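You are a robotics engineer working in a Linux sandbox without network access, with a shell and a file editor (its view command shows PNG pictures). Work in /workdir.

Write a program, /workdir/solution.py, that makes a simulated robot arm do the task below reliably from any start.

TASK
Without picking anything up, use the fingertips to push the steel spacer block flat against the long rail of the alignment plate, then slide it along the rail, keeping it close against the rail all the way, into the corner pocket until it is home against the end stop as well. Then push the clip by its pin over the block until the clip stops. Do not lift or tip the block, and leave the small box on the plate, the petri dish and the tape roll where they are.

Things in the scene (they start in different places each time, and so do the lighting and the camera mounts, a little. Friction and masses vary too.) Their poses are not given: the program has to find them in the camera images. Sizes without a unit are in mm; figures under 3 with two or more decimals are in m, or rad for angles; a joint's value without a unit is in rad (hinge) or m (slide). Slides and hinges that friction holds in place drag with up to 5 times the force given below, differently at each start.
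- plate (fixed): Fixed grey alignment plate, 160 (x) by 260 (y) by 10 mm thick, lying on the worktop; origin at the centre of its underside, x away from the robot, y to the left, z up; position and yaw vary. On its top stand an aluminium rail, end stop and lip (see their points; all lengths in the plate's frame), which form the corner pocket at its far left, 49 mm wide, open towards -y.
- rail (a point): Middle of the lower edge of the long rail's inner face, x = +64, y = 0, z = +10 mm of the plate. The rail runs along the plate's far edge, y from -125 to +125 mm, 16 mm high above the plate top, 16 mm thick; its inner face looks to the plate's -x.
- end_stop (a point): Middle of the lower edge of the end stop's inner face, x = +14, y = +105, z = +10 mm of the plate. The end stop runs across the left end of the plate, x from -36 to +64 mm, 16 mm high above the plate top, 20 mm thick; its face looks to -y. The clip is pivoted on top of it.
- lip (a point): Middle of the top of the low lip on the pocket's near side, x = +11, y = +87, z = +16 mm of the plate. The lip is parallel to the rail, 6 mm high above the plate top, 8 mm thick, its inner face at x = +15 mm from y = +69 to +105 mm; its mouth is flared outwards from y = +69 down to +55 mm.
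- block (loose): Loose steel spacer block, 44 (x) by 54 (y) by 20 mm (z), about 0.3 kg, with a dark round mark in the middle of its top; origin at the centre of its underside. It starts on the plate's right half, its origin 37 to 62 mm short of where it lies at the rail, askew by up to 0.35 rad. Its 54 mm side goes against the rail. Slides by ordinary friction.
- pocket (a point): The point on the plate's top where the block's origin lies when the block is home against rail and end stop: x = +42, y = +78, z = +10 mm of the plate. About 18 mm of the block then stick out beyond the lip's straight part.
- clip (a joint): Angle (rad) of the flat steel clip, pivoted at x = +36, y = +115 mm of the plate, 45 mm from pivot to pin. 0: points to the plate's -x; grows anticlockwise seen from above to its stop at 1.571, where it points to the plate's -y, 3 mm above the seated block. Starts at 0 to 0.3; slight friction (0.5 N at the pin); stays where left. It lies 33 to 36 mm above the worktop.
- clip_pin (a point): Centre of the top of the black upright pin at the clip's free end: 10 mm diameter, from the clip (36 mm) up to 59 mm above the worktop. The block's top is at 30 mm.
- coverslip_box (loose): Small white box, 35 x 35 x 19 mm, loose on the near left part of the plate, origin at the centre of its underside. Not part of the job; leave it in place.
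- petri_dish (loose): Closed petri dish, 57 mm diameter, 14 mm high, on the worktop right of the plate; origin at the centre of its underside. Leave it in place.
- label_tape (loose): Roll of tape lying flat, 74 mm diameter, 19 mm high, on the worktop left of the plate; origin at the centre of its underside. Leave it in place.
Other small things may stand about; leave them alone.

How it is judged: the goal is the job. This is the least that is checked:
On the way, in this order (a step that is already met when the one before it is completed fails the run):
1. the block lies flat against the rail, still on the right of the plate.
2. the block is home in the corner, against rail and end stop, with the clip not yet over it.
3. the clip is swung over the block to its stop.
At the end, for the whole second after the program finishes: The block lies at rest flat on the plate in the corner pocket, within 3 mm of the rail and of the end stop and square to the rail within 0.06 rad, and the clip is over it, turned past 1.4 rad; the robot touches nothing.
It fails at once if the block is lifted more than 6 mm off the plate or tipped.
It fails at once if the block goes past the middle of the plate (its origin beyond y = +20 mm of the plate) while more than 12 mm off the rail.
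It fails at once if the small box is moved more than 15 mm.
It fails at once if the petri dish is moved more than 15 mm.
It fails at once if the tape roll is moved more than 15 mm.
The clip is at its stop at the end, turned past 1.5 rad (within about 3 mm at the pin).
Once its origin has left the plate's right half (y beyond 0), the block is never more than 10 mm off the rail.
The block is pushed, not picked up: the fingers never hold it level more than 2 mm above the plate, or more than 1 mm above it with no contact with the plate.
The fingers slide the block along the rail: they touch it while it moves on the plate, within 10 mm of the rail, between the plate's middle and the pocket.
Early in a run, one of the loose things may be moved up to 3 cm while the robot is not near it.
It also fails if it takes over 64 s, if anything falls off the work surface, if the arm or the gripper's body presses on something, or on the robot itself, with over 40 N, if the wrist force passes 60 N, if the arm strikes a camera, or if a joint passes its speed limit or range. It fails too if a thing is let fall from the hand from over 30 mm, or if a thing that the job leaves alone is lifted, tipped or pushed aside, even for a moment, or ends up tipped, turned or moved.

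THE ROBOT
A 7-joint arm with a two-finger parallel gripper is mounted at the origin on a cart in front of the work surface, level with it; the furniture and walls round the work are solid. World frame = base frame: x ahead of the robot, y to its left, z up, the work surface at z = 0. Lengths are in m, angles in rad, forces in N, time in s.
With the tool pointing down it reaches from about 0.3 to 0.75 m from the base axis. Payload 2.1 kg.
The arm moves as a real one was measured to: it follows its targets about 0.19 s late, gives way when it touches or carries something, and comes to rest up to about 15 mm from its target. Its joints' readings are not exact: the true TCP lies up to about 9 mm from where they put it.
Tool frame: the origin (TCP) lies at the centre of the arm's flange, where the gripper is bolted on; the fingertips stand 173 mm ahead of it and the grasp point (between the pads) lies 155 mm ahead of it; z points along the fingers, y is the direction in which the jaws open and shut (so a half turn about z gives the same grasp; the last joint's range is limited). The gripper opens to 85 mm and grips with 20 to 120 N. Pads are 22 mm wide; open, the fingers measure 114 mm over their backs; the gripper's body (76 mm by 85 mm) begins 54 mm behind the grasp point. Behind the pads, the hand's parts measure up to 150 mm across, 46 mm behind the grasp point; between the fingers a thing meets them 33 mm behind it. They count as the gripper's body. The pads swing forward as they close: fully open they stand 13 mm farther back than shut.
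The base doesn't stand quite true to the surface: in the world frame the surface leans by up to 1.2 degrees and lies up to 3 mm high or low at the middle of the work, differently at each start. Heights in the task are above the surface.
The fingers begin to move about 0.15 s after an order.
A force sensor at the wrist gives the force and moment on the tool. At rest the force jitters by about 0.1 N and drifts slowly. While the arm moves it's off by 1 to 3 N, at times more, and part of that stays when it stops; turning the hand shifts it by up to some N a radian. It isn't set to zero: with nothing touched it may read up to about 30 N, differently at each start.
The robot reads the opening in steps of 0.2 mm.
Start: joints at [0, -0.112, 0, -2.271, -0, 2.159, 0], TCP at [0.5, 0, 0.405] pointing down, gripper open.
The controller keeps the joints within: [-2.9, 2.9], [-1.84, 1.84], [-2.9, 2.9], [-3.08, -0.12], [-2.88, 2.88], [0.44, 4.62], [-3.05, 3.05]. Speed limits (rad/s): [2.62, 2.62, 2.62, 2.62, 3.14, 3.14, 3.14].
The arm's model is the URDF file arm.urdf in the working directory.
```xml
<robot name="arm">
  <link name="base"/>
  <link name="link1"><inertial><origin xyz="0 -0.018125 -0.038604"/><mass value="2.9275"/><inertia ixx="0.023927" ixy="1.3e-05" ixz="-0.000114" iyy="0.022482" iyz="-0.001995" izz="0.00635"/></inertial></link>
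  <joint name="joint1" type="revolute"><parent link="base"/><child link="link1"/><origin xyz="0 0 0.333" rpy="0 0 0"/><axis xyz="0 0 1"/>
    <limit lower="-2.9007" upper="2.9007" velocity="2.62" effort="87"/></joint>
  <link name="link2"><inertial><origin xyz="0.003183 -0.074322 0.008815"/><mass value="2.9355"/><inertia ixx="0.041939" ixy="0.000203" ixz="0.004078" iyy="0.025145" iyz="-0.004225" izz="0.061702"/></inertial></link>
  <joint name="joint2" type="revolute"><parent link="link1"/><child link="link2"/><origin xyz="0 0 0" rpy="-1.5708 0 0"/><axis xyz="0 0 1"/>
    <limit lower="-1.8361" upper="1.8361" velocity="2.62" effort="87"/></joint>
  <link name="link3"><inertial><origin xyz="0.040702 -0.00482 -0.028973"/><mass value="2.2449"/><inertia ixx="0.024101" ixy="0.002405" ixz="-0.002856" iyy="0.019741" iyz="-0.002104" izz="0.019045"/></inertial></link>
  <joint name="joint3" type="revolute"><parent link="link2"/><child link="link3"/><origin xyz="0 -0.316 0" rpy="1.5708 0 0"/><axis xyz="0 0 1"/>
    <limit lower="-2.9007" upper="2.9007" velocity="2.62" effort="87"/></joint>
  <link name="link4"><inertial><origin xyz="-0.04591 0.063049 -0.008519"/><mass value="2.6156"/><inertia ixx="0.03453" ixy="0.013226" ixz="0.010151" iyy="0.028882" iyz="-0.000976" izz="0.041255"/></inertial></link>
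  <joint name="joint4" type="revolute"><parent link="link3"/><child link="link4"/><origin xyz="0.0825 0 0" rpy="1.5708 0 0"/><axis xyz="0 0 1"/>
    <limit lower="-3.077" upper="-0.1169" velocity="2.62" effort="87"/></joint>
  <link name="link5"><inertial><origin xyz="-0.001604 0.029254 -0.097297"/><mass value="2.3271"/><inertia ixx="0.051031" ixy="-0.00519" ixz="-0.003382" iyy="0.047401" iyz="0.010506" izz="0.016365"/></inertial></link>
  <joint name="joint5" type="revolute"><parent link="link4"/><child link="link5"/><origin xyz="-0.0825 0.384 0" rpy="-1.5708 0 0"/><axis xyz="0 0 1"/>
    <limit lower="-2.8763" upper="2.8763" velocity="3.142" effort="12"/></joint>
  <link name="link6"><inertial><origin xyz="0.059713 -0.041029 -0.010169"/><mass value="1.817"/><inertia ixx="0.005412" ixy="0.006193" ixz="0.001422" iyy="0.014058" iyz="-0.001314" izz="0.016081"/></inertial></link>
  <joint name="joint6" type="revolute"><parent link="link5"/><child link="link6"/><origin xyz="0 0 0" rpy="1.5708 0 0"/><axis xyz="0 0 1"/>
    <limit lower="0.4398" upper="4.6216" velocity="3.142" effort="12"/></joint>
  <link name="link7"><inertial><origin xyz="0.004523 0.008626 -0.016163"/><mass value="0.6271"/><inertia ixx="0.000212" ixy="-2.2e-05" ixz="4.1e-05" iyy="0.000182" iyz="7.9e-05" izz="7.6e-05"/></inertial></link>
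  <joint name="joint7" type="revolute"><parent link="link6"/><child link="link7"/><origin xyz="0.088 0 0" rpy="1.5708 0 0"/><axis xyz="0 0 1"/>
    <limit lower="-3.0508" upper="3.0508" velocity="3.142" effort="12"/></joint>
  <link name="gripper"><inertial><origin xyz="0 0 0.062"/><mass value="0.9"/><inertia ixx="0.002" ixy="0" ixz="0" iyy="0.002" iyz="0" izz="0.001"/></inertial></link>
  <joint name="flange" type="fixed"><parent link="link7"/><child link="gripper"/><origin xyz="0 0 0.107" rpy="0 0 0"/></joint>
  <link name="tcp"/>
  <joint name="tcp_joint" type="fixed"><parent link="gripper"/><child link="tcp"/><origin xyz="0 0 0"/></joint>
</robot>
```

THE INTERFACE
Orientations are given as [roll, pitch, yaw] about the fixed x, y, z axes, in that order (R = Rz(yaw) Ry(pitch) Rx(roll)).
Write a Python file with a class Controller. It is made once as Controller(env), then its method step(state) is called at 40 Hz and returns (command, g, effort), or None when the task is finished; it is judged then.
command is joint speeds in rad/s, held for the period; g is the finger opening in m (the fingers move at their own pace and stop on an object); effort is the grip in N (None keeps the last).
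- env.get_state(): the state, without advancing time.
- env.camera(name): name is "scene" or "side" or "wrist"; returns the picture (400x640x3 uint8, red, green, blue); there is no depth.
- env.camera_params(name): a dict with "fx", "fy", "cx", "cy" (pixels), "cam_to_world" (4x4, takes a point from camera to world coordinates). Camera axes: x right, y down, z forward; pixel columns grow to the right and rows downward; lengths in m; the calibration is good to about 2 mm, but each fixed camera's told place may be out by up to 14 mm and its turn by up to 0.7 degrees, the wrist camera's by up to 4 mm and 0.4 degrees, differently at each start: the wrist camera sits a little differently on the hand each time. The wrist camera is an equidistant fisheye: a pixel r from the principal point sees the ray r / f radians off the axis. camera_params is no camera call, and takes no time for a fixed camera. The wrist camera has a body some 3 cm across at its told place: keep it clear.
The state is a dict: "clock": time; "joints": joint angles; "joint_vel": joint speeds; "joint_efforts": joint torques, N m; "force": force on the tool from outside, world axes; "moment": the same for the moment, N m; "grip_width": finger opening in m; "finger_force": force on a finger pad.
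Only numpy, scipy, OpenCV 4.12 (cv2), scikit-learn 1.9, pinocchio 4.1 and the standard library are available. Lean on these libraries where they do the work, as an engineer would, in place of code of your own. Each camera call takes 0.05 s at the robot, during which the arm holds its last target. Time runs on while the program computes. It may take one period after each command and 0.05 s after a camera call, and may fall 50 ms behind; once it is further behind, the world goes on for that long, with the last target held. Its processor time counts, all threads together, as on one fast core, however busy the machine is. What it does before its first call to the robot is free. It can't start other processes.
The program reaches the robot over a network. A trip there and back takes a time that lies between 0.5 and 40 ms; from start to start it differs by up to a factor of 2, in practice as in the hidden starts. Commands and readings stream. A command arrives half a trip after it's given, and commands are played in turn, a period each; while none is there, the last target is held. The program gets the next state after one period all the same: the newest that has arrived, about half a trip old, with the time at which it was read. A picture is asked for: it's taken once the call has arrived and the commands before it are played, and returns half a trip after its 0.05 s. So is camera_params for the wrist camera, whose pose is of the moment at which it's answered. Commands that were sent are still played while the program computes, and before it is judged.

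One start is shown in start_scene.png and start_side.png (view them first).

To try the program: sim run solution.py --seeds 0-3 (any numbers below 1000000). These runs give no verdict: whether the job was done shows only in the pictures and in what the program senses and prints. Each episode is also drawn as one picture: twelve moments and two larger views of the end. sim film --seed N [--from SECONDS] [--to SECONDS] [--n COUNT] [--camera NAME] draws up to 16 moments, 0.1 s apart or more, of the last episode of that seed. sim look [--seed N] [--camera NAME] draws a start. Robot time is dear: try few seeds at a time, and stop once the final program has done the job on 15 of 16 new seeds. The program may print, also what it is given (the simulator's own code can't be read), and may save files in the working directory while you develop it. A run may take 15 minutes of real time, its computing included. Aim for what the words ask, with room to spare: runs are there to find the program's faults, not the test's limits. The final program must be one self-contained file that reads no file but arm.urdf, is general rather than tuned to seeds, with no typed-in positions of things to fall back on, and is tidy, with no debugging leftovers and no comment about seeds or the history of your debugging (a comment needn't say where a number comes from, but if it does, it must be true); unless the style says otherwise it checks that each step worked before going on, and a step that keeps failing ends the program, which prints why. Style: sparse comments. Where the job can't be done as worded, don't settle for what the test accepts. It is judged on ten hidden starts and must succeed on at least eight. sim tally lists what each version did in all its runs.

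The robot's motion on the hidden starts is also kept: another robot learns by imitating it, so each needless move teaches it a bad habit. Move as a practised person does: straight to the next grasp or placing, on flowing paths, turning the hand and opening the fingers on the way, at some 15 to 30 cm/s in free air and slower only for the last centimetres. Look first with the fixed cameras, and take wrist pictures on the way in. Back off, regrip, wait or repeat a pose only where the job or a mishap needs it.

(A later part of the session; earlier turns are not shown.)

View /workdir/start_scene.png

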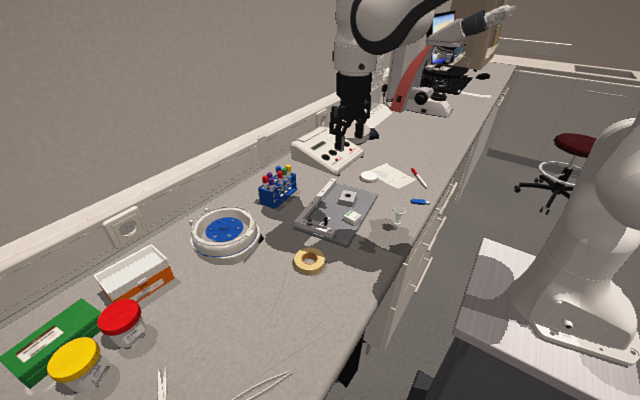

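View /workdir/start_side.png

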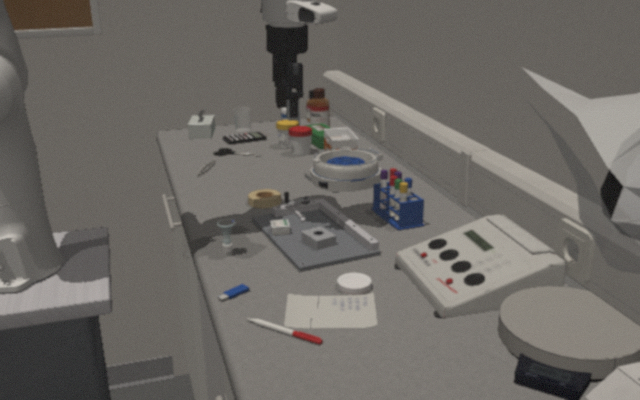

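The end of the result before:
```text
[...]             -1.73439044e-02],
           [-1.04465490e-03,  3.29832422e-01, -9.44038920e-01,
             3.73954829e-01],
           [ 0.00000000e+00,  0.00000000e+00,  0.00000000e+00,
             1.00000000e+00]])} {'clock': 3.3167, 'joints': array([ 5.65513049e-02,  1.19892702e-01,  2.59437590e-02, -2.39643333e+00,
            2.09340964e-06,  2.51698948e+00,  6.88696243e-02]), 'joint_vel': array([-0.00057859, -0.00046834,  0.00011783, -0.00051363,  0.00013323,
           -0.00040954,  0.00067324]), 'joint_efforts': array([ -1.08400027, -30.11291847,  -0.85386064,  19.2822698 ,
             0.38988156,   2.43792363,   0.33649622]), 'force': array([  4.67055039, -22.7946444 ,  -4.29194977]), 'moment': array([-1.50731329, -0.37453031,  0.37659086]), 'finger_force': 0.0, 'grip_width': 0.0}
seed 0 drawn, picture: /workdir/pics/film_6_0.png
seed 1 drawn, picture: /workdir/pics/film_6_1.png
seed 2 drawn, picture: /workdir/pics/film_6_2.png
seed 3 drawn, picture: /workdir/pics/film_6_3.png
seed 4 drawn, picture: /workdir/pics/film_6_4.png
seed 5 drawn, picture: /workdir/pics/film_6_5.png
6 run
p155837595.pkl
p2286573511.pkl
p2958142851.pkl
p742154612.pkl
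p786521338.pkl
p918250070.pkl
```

```bash
cd /workdir; i=0; for k in 155837595 2286573511 918250070 742154612 786521338 2958142851; do mv data/p$k.pkl data/s$i.pkl; i=$((i+1)); done
cat > an.py <<'E'
import pickle,numpy as np,cv2,pinocchio as pin
np.set_printoptions(precision=4,suppress=True,linewidth=150)
m=pin.buildModelFromUrdf('arm.urdf');d=m.createData();f=m.getFrameId('tcp')
def fk(q): pin.framesForwardKinematics(m,d,q); return d.oMf[f].homogeneous.copy()
L,P=pickle.load(open('data/s0.pkl','rb'))
for p in P:
    print(p['n'],[s['clock'] for s in p['st']],p['p']['fx'])
    if p['n']=='wrist': print(np.linalg.inv(fk(p['st'][2]['joints']))@p['p']['cam_to_world'])
    else: print(p['p']['cam_to_world'])
for st,q in L[::3]: print(st['clock'],fk(q)[:3,3],(fk(st['joints'])-fk(q))[:3,3]*1000,st['force']-L[0][0]['force'],st['grip_width'])
cv2.imwrite('m.png',np.vstack([np.hstack([cv2.resize(P[i]['im'][...,::-1],None,fx=1.5,fy=1.5) for i in r]) for r in([0,4],[5,6],[7,8])]))
E
python3 an.py
```

View /workdir/m.png

```text
wrist [0.0, 0.0583, 0.075] 309.70691628693146
[[ 0.0003  0.9445  0.3284 -0.0856]
 [-1.     -0.0001  0.0011  0.0173]
 [ 0.001  -0.3284  0.9445  0.0312]
 [ 0.      0.      0.      1.    ]]
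scene [0.075, 0.1333, 0.1333] 303.7589181847738
[[-0.8781 -0.2718  0.3937  0.192 ]
 [-0.4778  0.5405 -0.6926  0.5828]
 [-0.0245 -0.7963 -0.6045  0.571 ]
 [ 0.      0.      0.      1.    ]]
side [0.1333, 0.1917, 0.1917] 675.834070942381
[[ 0.9561 -0.1233  0.2658  0.19  ]
 [-0.2912 -0.3005  0.9082 -1.1768]
 [-0.0321 -0.9458 -0.3232  0.4911]
 [ 0.      0.      0.      1.    ]]
wrist [0.6667, 0.725, 0.7417] 309.70691628693146
[[ 0.0001  0.9446  0.3282 -0.0854]
 [-1.     -0.0003  0.0011  0.0166]
 [ 0.0011 -0.3282  0.9446  0.0295]
 [ 0.      0.      0.      1.    ]]
wrist [0.9917, 1.0583, 1.0667] 309.70691628693146
[[ 0.0003  0.9445  0.3284 -0.0856]
 [-1.     -0.0001  0.0011  0.0173]
 [ 0.0011 -0.3284  0.9445  0.0312]
 [ 0.      0.      0.      1.    ]]
wrist [1.9417, 2.0083, 2.0167] 309.70691628693146
[[ 0.0003  0.9445  0.3284 -0.0856]
 [-1.     -0.0001  0.0011  0.0173]
 [ 0.001  -0.3284  0.9445  0.0312]
 [ 0.      0.      0.      1.    ]]
wrist [3.3167, 3.375, 3.3833] 309.70691628693146
[[ 0.0003  0.9445  0.3284 -0.0856]
 [-1.     -0.0001  0.0011  0.0173]
 [ 0.001  -0.3284  0.9445  0.0312]
 [ 0.      0.      0.      1.    ]]
side [3.3833, 3.45, 3.45] 675.834070942381
[[ 0.9561 -0.1233  0.2658  0.19  ]
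 [-0.2912 -0.3005  0.9082 -1.1768]
 [-0.0321 -0.9458 -0.3232  0.4911]
 [ 0.      0.      0.      1.    ]]
scene [3.45, 3.5083, 3.5083] 303.7589181847738
[[-0.8781 -0.2718  0.3937  0.192 ]
 [-0.4778  0.5405 -0.6926  0.5828]
 [-0.0245 -0.7963 -0.6045  0.571 ]
 [ 0.      0.      0.      1.    ]]
0.0 [ 0.5003 -0.      0.4053] [0.003  0.009  0.0211] [0. 0. 0.] 0.08544
0.2667 [ 0.5001 -0.0005  0.4041] [0.174  0.5093 1.2029] [-0.0288 -0.0614 -0.0755] 0.08544
0.3417 [ 0.4995 -0.0024  0.3997] [0.8194 2.4217 5.6627] [-0.0736  0.0753  0.0679] 0.08544
0.4167 [ 0.4982 -0.0062  0.3908] [ 2.0918  6.2003 14.4436] [-0.2463  0.0214  0.0352] 0.07776
0.4917 [ 0.4963 -0.0119  0.3777] [ 4.0482 11.7846 26.9853] [0.1788 0.4858 0.5175] 0.06744
0.5667 [ 0.4939 -0.019   0.3609] [ 6.3611 18.1092 40.9122] [0.1108 1.0927 0.139 ] 0.05664
0.6417 [ 0.4911 -0.0272  0.3419] [ 8.6233 23.5652 53.0289] [-0.1168  1.9556  1.7413] 0.04512
0.7917 [ 0.4883 -0.0356  0.3223] [ 8.2088 19.9088 44.7817] [-0.6859  0.4775 -1.2209] 0.02424
0.8667 [ 0.4857 -0.0435  0.3039] [ 8.6293 21.1763 47.8606] [-0.4305 -0.7274 -1.1541] 0.024
0.9417 [ 0.4835 -0.0502  0.2882] [ 9.1329 21.8748 49.5903] [-0.4757 -0.8789 -0.5442] 0.024
1.0917 [ 0.4818 -0.0553  0.2764] [ 6.1207 13.61   30.824 ] [-0.1584 -0.0141 -0.3216] 0.024
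1.1667 [ 0.4808 -0.0584  0.2691] [ 4.7121 10.9347 24.2619] [ 0.2094 -0.5737 -1.8829] 0.024
1.2417 [ 0.4803 -0.0598  0.2659] [ 3.821   8.2982 17.3797] [-0.7182  0.4576 -0.8085] 0.024
1.3167 [ 0.4803 -0.06    0.2653] [ 3.1648  5.6095 10.3515] [-1.0061 -0.1417 -1.0388] 0.024
1.3917 [ 0.4803 -0.06    0.2653] [2.7487 3.602  4.9183] [-0.2321  0.4163 -0.9247] 0.024
1.4667 [ 0.4803 -0.06    0.2653] [2.6836 2.5478 1.7553] [ 0.1804 -0.0931 -0.6092] 0.024
1.5417 [ 0.4803 -0.06    0.2653] [2.7139 2.3005 0.5562] [ 0.0712  0.1954 -0.4232] 0.024
1.6167 [ 0.4803 -0.06    0.2653] [2.7558 2.3013 0.5048] [-0.0437  0.0235  0.0914] 0.024
1.6917 [ 0.4803 -0.06    0.2653] [2.7894 2.3002 0.5376] [ 0.075   0.0876 -0.318 ] 0.024
1.7667 [ 0.4803 -0.06    0.2653] [2.7993 2.2929 0.543 ] [ 0.0918  0.0967 -0.199 ] 0.024
1.8417 [ 0.4803 -0.06    0.2653] [2.8007 2.299  0.5402] [-0.0218  0.1164 -0.1015] 0.024
1.9167 [ 0.4803 -0.06    0.2653] [2.8035 2.2975 0.5437] [0.1822 0.0388 0.0082] 0.024
2.0667 [ 0.4804 -0.0593  0.2653] [2.6634 1.5906 0.5472] [ 0.2324  0.0255 -0.2047] 0.024
2.1417 [ 0.4812 -0.0551  0.2653] [ 1.8363 -2.5856  0.5501] [0.2595 0.2706 0.0145] 0.024
2.2167 [ 0.483  -0.0461  0.2653] [  0.0379 -11.6246   0.5508] [ 0.0635  0.1674 -0.2425] 0.019200000000000002
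2.2917 [ 0.4857 -0.0325  0.2653] [ -2.6289 -24.9078   0.5537] [ 0.0103 -0.0241 -0.1668] 0.00816
2.3667 [ 0.4891 -0.0158  0.2653] [ -5.634  -39.0324   0.5628] [-0.6415 -0.9868 -0.5245] 0.00024
2.4417 [0.4926 0.0016 0.2653] [ -8.326  -49.6252   0.5954] [-0.2342 -0.6381 -0.956 ] 0.0
2.5167 [0.4957 0.0175 0.2653] [-10.151  -53.2872   0.8675] [-1.1104 -1.6726 -0.6418] 0.0
2.5917 [0.4982 0.0297 0.2653] [-10.5364 -48.8634   1.6445] [-1.2865 -0.9291 -0.0343] 0.0
2.6667 [0.4997 0.037  0.2653] [ -9.5185 -37.6167   2.6008] [-0.07    0.3113 -0.3911] 0.0
2.7417 [0.5002 0.0398 0.2653] [ -7.6763 -22.7736   3.3098] [ 0.5947  2.3725 -1.6485] 0.0
2.8167 [0.5003 0.04   0.2653] [-5.7974 -9.1623  3.5506] [ 0.3227  1.7844 -0.1093] 0.0
2.8917 [0.5003 0.04   0.2653] [-4.4443 -0.801   3.2956] [-0.0133  0.576   0.4305] 0.0
2.9667 [0.5003 0.04   0.2653] [-3.5587  2.1822  2.742 ] [0.031  1.2324 0.4164] 0.0
3.0417 [0.5003 0.04   0.2653] [-2.9936  2.0472  2.183 ] [-0.1497  0.1199  0.1006] 0.0
3.1167 [0.5003 0.04   0.2653] [-2.7112  1.6031  1.7755] [ 0.2443 -0.0884 -0.3208] 0.0
3.1917 [0.5003 0.04   0.2653] [-2.5966  1.3419  1.5689] [ 0.034  -0.2296 -0.2757] 0.0
3.2667 [0.5003 0.04   0.2653] [-2.5554  1.2478  1.5586] [ 0.0656  0.106  -0.0139] 0.0
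```

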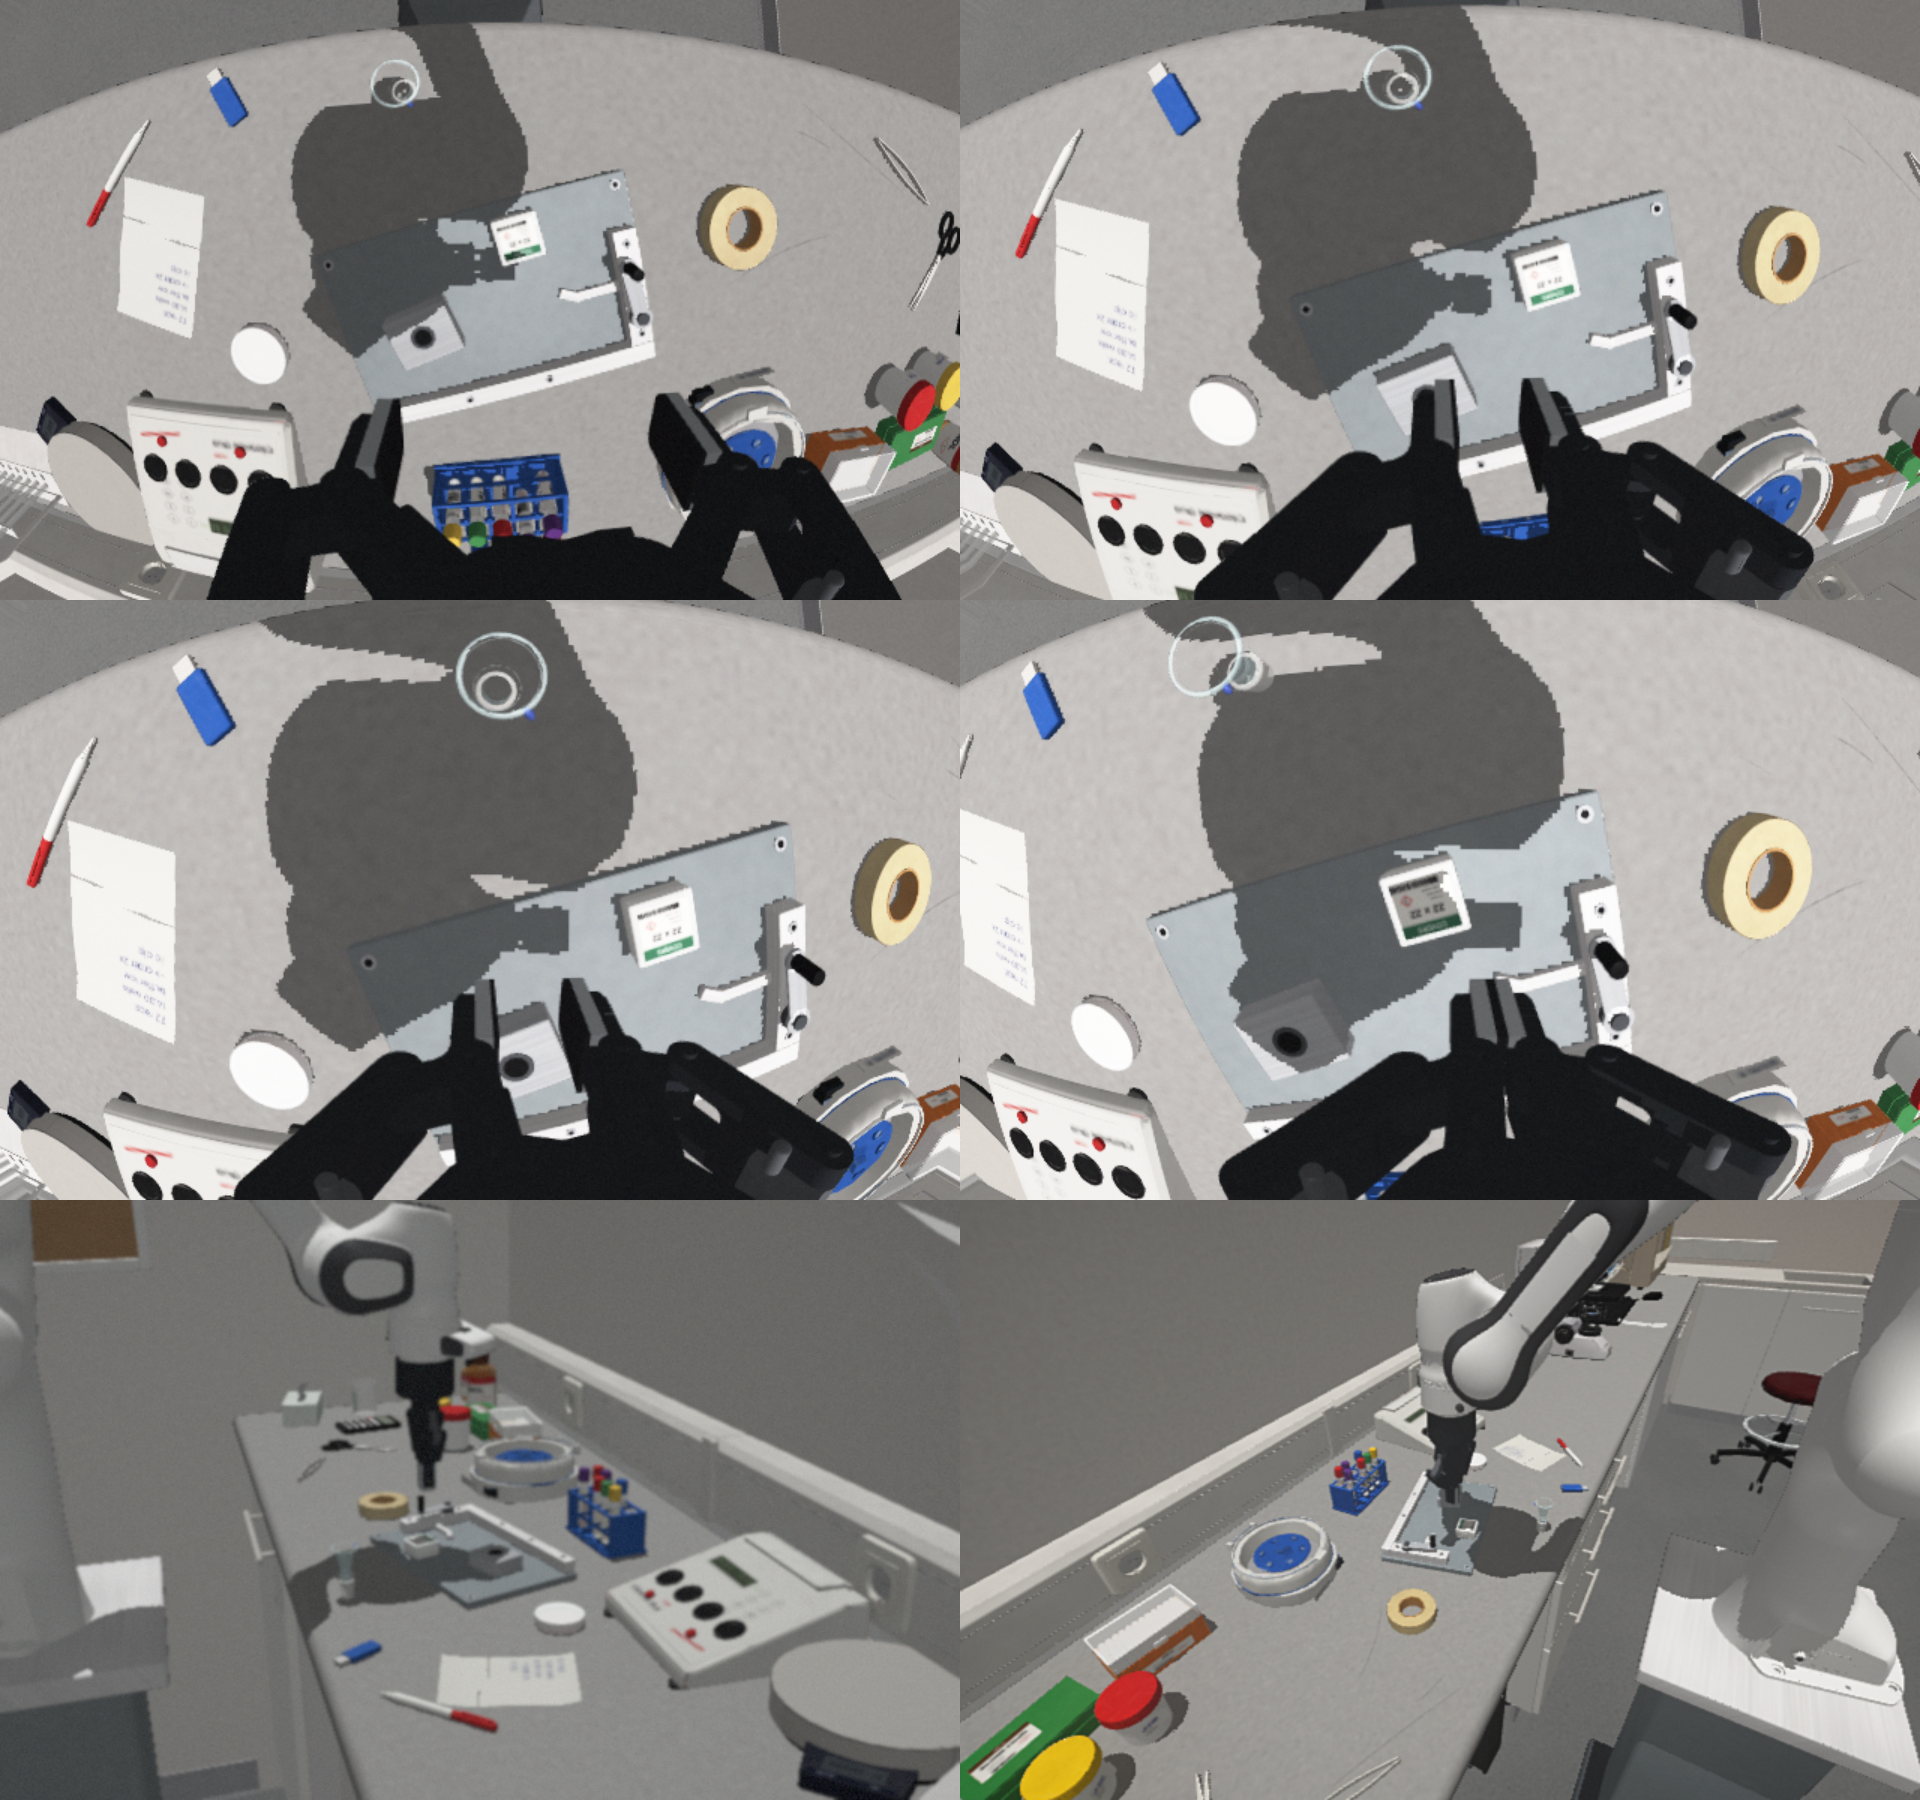

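```bash
cd /workdir; cat > an2.py <<'E'
import pickle,numpy as np,cv2
def proj(p,X):
    T=p['cam_to_world'];c=(X-T[:3,3])@T[:3,:3];r=np.hypot(c[...,0],c[...,1]);k=np.arctan2(r,c[...,2])/r
    return np.stack([p['cx']+p['fx']*k*c[...,0],p['cy']+p['fy']*k*c[...,1]],-1)
o=[]
for s in range(6):
    L,P=pickle.load(open(f'data/s{s}.pkl','rb'))
    x,y=np.meshgrid(np.arange(.35,.68,.0007),np.arange(-.22,.22,.0007),indexing='ij')
    uv=proj(P[0]['p'],np.stack([x,y,x*0+.026],-1)).astype('f4')
    o.append(cv2.remap(P[0]['im'],uv,None,cv2.INTER_CUBIC)[...,::-1])
cv2.imwrite('m.png',np.vstack([np.hstack(o[:3]),np.hstack(o[3:])]))
o=[]
for s in range(6):
    L,P=pickle.load(open(f'data/s{s}.pkl','rb'))
    o.append(cv2.resize(P[5]['im'][130:400,180:620,::-1],None,fx=2,fy=2,interpolation=cv2.INTER_CUBIC))
cv2.imwrite('m2.png',np.vstack([np.hstack(o[:2]),np.hstack(o[2:4]),np.hstack(o[4:])]))
E
python3 an2.py
```

View /workdir/m.png

View /workdir/m2.png

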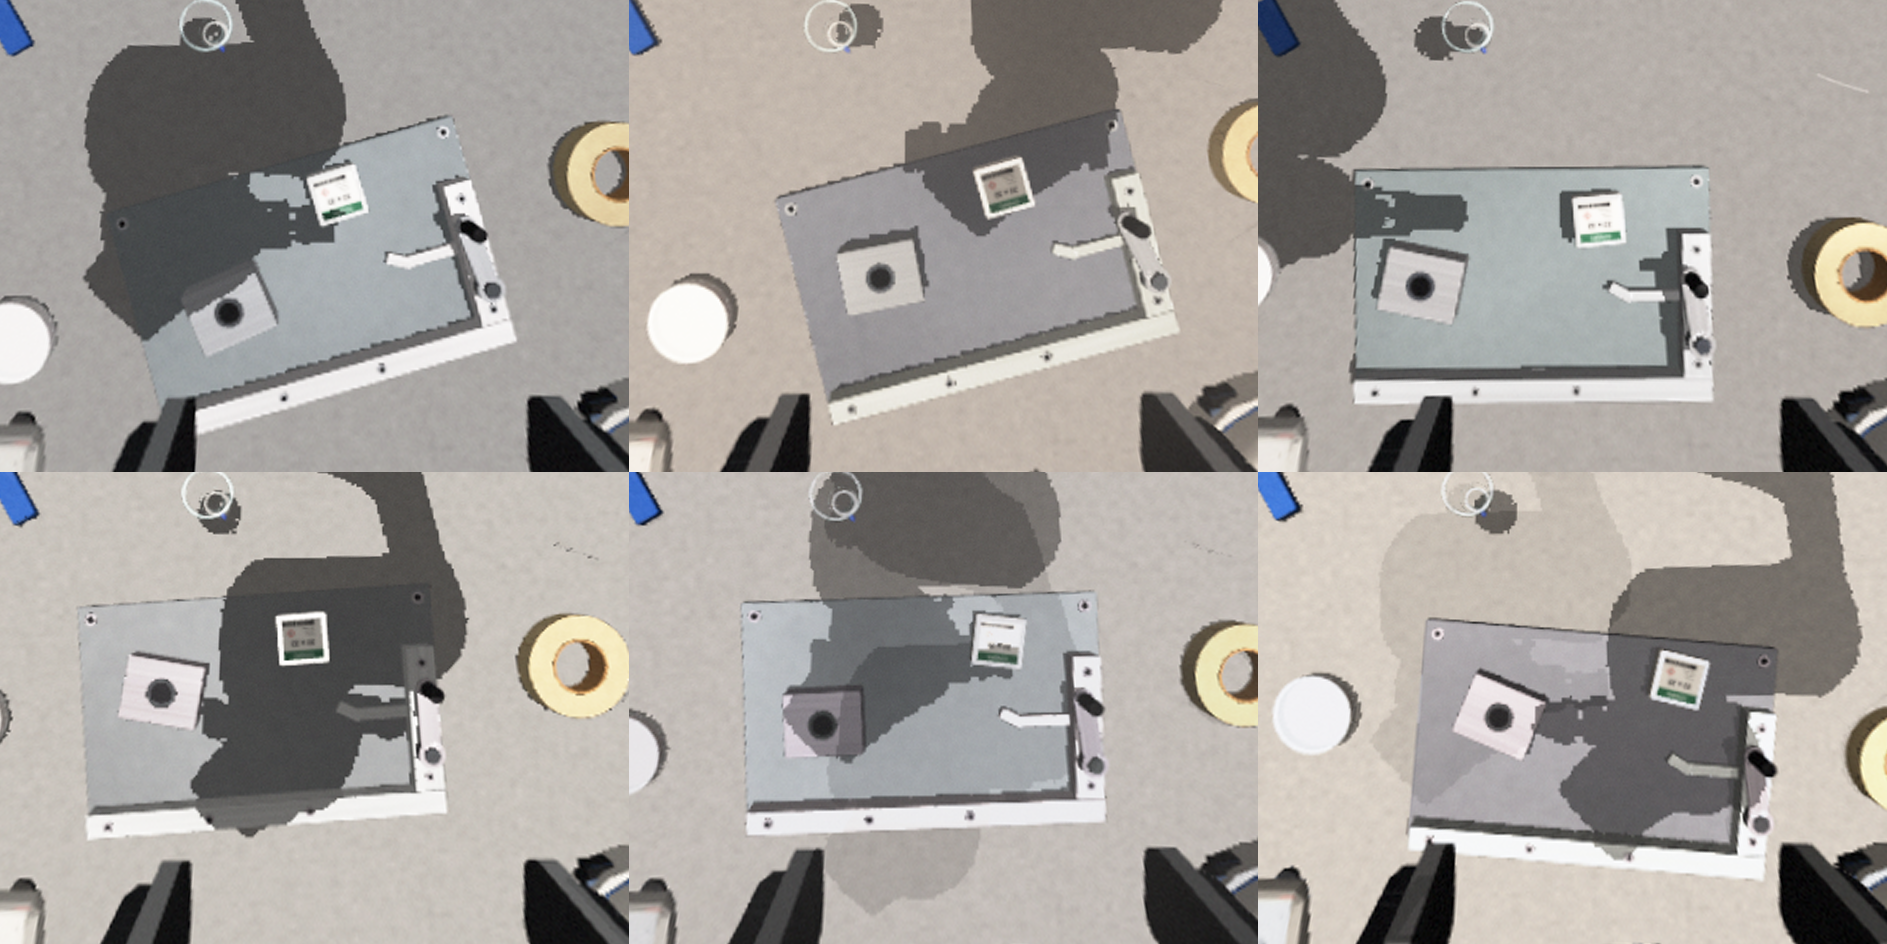

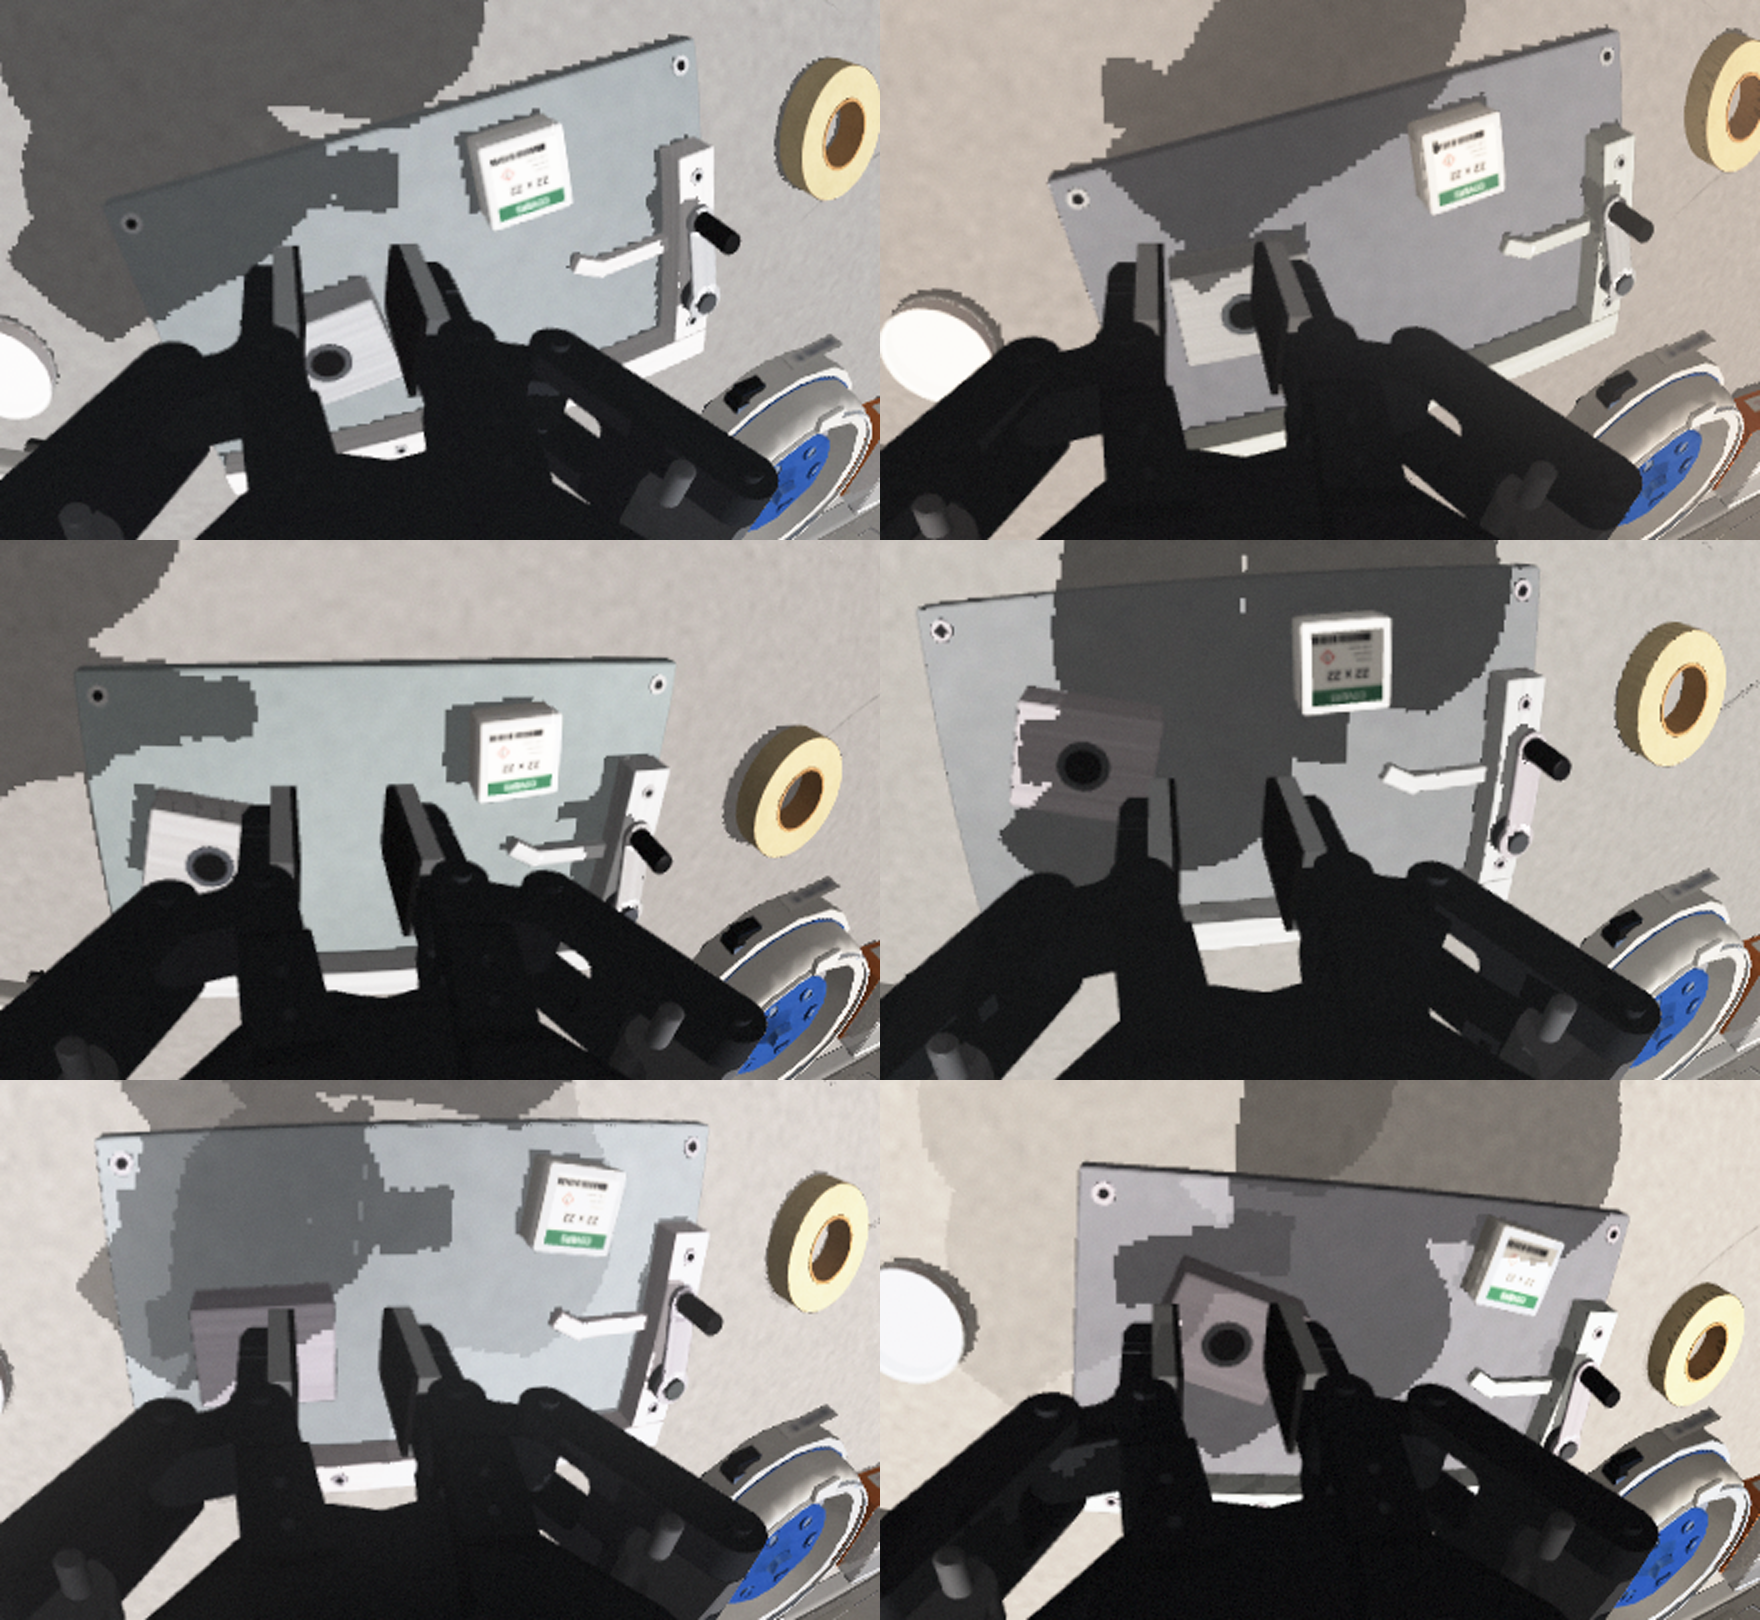

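```bash
cd /workdir; cat > an3.py <<'E'
import pickle,numpy as np,cv2,pinocchio as pin
from scipy.optimize import least_squares
from an2 import proj
np.set_printoptions(precision=4,suppress=True,linewidth=150)
m=pin.buildModelFromUrdf('arm.urdf');d=m.createData();f=m.getFrameId('tcp')
def fk(q): pin.framesForwardKinematics(m,d,q); return d.oMf[f].homogeneous.copy()
o=[]
for s in range(6):
    L,P=pickle.load(open(f'data/s{s}.pkl','rb'))
    row=[]
    for k,w,tip,xs in((0,.0854,.160,(215,415)),(6,0,.173,(310,))):
      p=P[k];T=fk(p['st'][2]['joints'])
      im=cv2.resize((255*(p['im'][...,::-1]/255)**.6).astype('u1'),None,fx=5,fy=5,interpolation=cv2.INTER_CUBIC)
      for sg in(-1,1):
        for x in(-.011,.011):
          for z in(tip,tip-.0375):
            u=proj(p['p'],T[:3,:3]@[x,sg*w/2,z]+T[:3,3]);cv2.circle(im,tuple(((u+.5)*5).astype(int).tolist()),3,(0,0,255),-1)
      for x0 in xs: row.append(im[235*5:345*5,x0*5:(x0+(62 if x0==215 else 75))*5])
    o.append(np.hstack(row))
cv2.imwrite('m.png',np.vstack([np.hstack(o[:2]),np.hstack(o[2:4]),np.hstack(o[4:])]))
L,P=pickle.load(open(f'data/s0.pkl','rb'))
t=np.array([a['clock'] for a,_ in L]);qm=np.array([a['joints'] for a,_ in L]);qt=np.array([b for _,b in L])
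for i in range(20,len(t),4): print(t[i],(qm[i]-qt[i])*1000)
E
python3 an3.py
```

View /workdir/m.png

```text
0.7667 [  20.2758  -50.8505   20.0811   67.558     1.2972 -116.2007   48.4195]
0.8667 [  22.3911  -65.586    21.7906   66.5006   -1.0639 -136.7296   56.6862]
0.9667 [  23.7796  -76.2282   21.6578   60.0429   -4.729  -140.4799   61.0363]
1.1417 [ 14.197  -46.5404  10.6036  28.0582  -8.0573 -79.3601  42.6443]
1.2417 [ 10.181  -30.6349   7.1894  20.803   -9.6547 -61.4812  36.2746]
1.3417 [  6.1208 -12.0239   4.1191  15.5241  -9.8208 -38.5052  28.1056]
1.4417 [  3.5997   0.6724   2.5008  13.7003  -9.8115 -25.7345  23.1757]
1.5417 [  2.9259   5.502    2.2127  13.6986  -9.8146 -21.8648  21.6469]
1.6417 [  2.9361   5.6854   2.2312  13.6969  -9.8188 -21.2634  21.4183]
1.7417 [  2.9338   5.6922   2.2174  13.7068  -9.8229 -20.9993  21.3244]
1.8417 [  2.9361   5.6987   2.2212  13.6932  -9.8125 -20.9238  21.2897]
1.9417 [  2.8933   5.6943   2.1889  13.6939  -9.8153 -20.8924  21.2139]
2.1167 [ -0.5321   5.1554  -0.5216  12.9329  -9.4506 -20.6867  14.7416]
2.2167 [-13.2899   2.7517 -10.5907   9.5567  -8.0429 -19.7376  -9.192 ]
2.3167 [-35.141   -2.85   -26.263    1.6946  -5.5758 -17.4638 -50.3317]
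2.4167 [-56.9799 -12.1897 -39.0499 -11.3615  -2.3153 -13.2915 -96.2472]
2.5167 [ -66.3073  -23.3715  -42.1657  -26.3079    1.2611   -8.3841 -116.5744]
2.6167 [ -58.2902  -31.1492  -33.5189  -34.4573    4.0934   -4.5459 -105.791 ]
2.7167 [-37.1175 -30.3712 -17.7354 -30.9075   5.4203  -2.725  -73.219 ]
2.8167 [-14.1321 -23.4422  -3.22   -20.831    5.5595  -2.5147 -38.2299]
2.9167 [ -1.0948 -16.7021   3.3406 -13.1704   5.5708  -2.5179 -19.1426]
3.0167 [  1.3055 -12.3486   3.6969  -9.4822   5.5583  -2.5293 -14.9244]
3.1167 [  1.3009 -10.083    2.424   -8.0388   5.5701  -2.5237 -14.9046]
3.2167 [  1.2933  -9.309    1.7746  -7.6056   5.5679  -2.5219 -14.9217]
```

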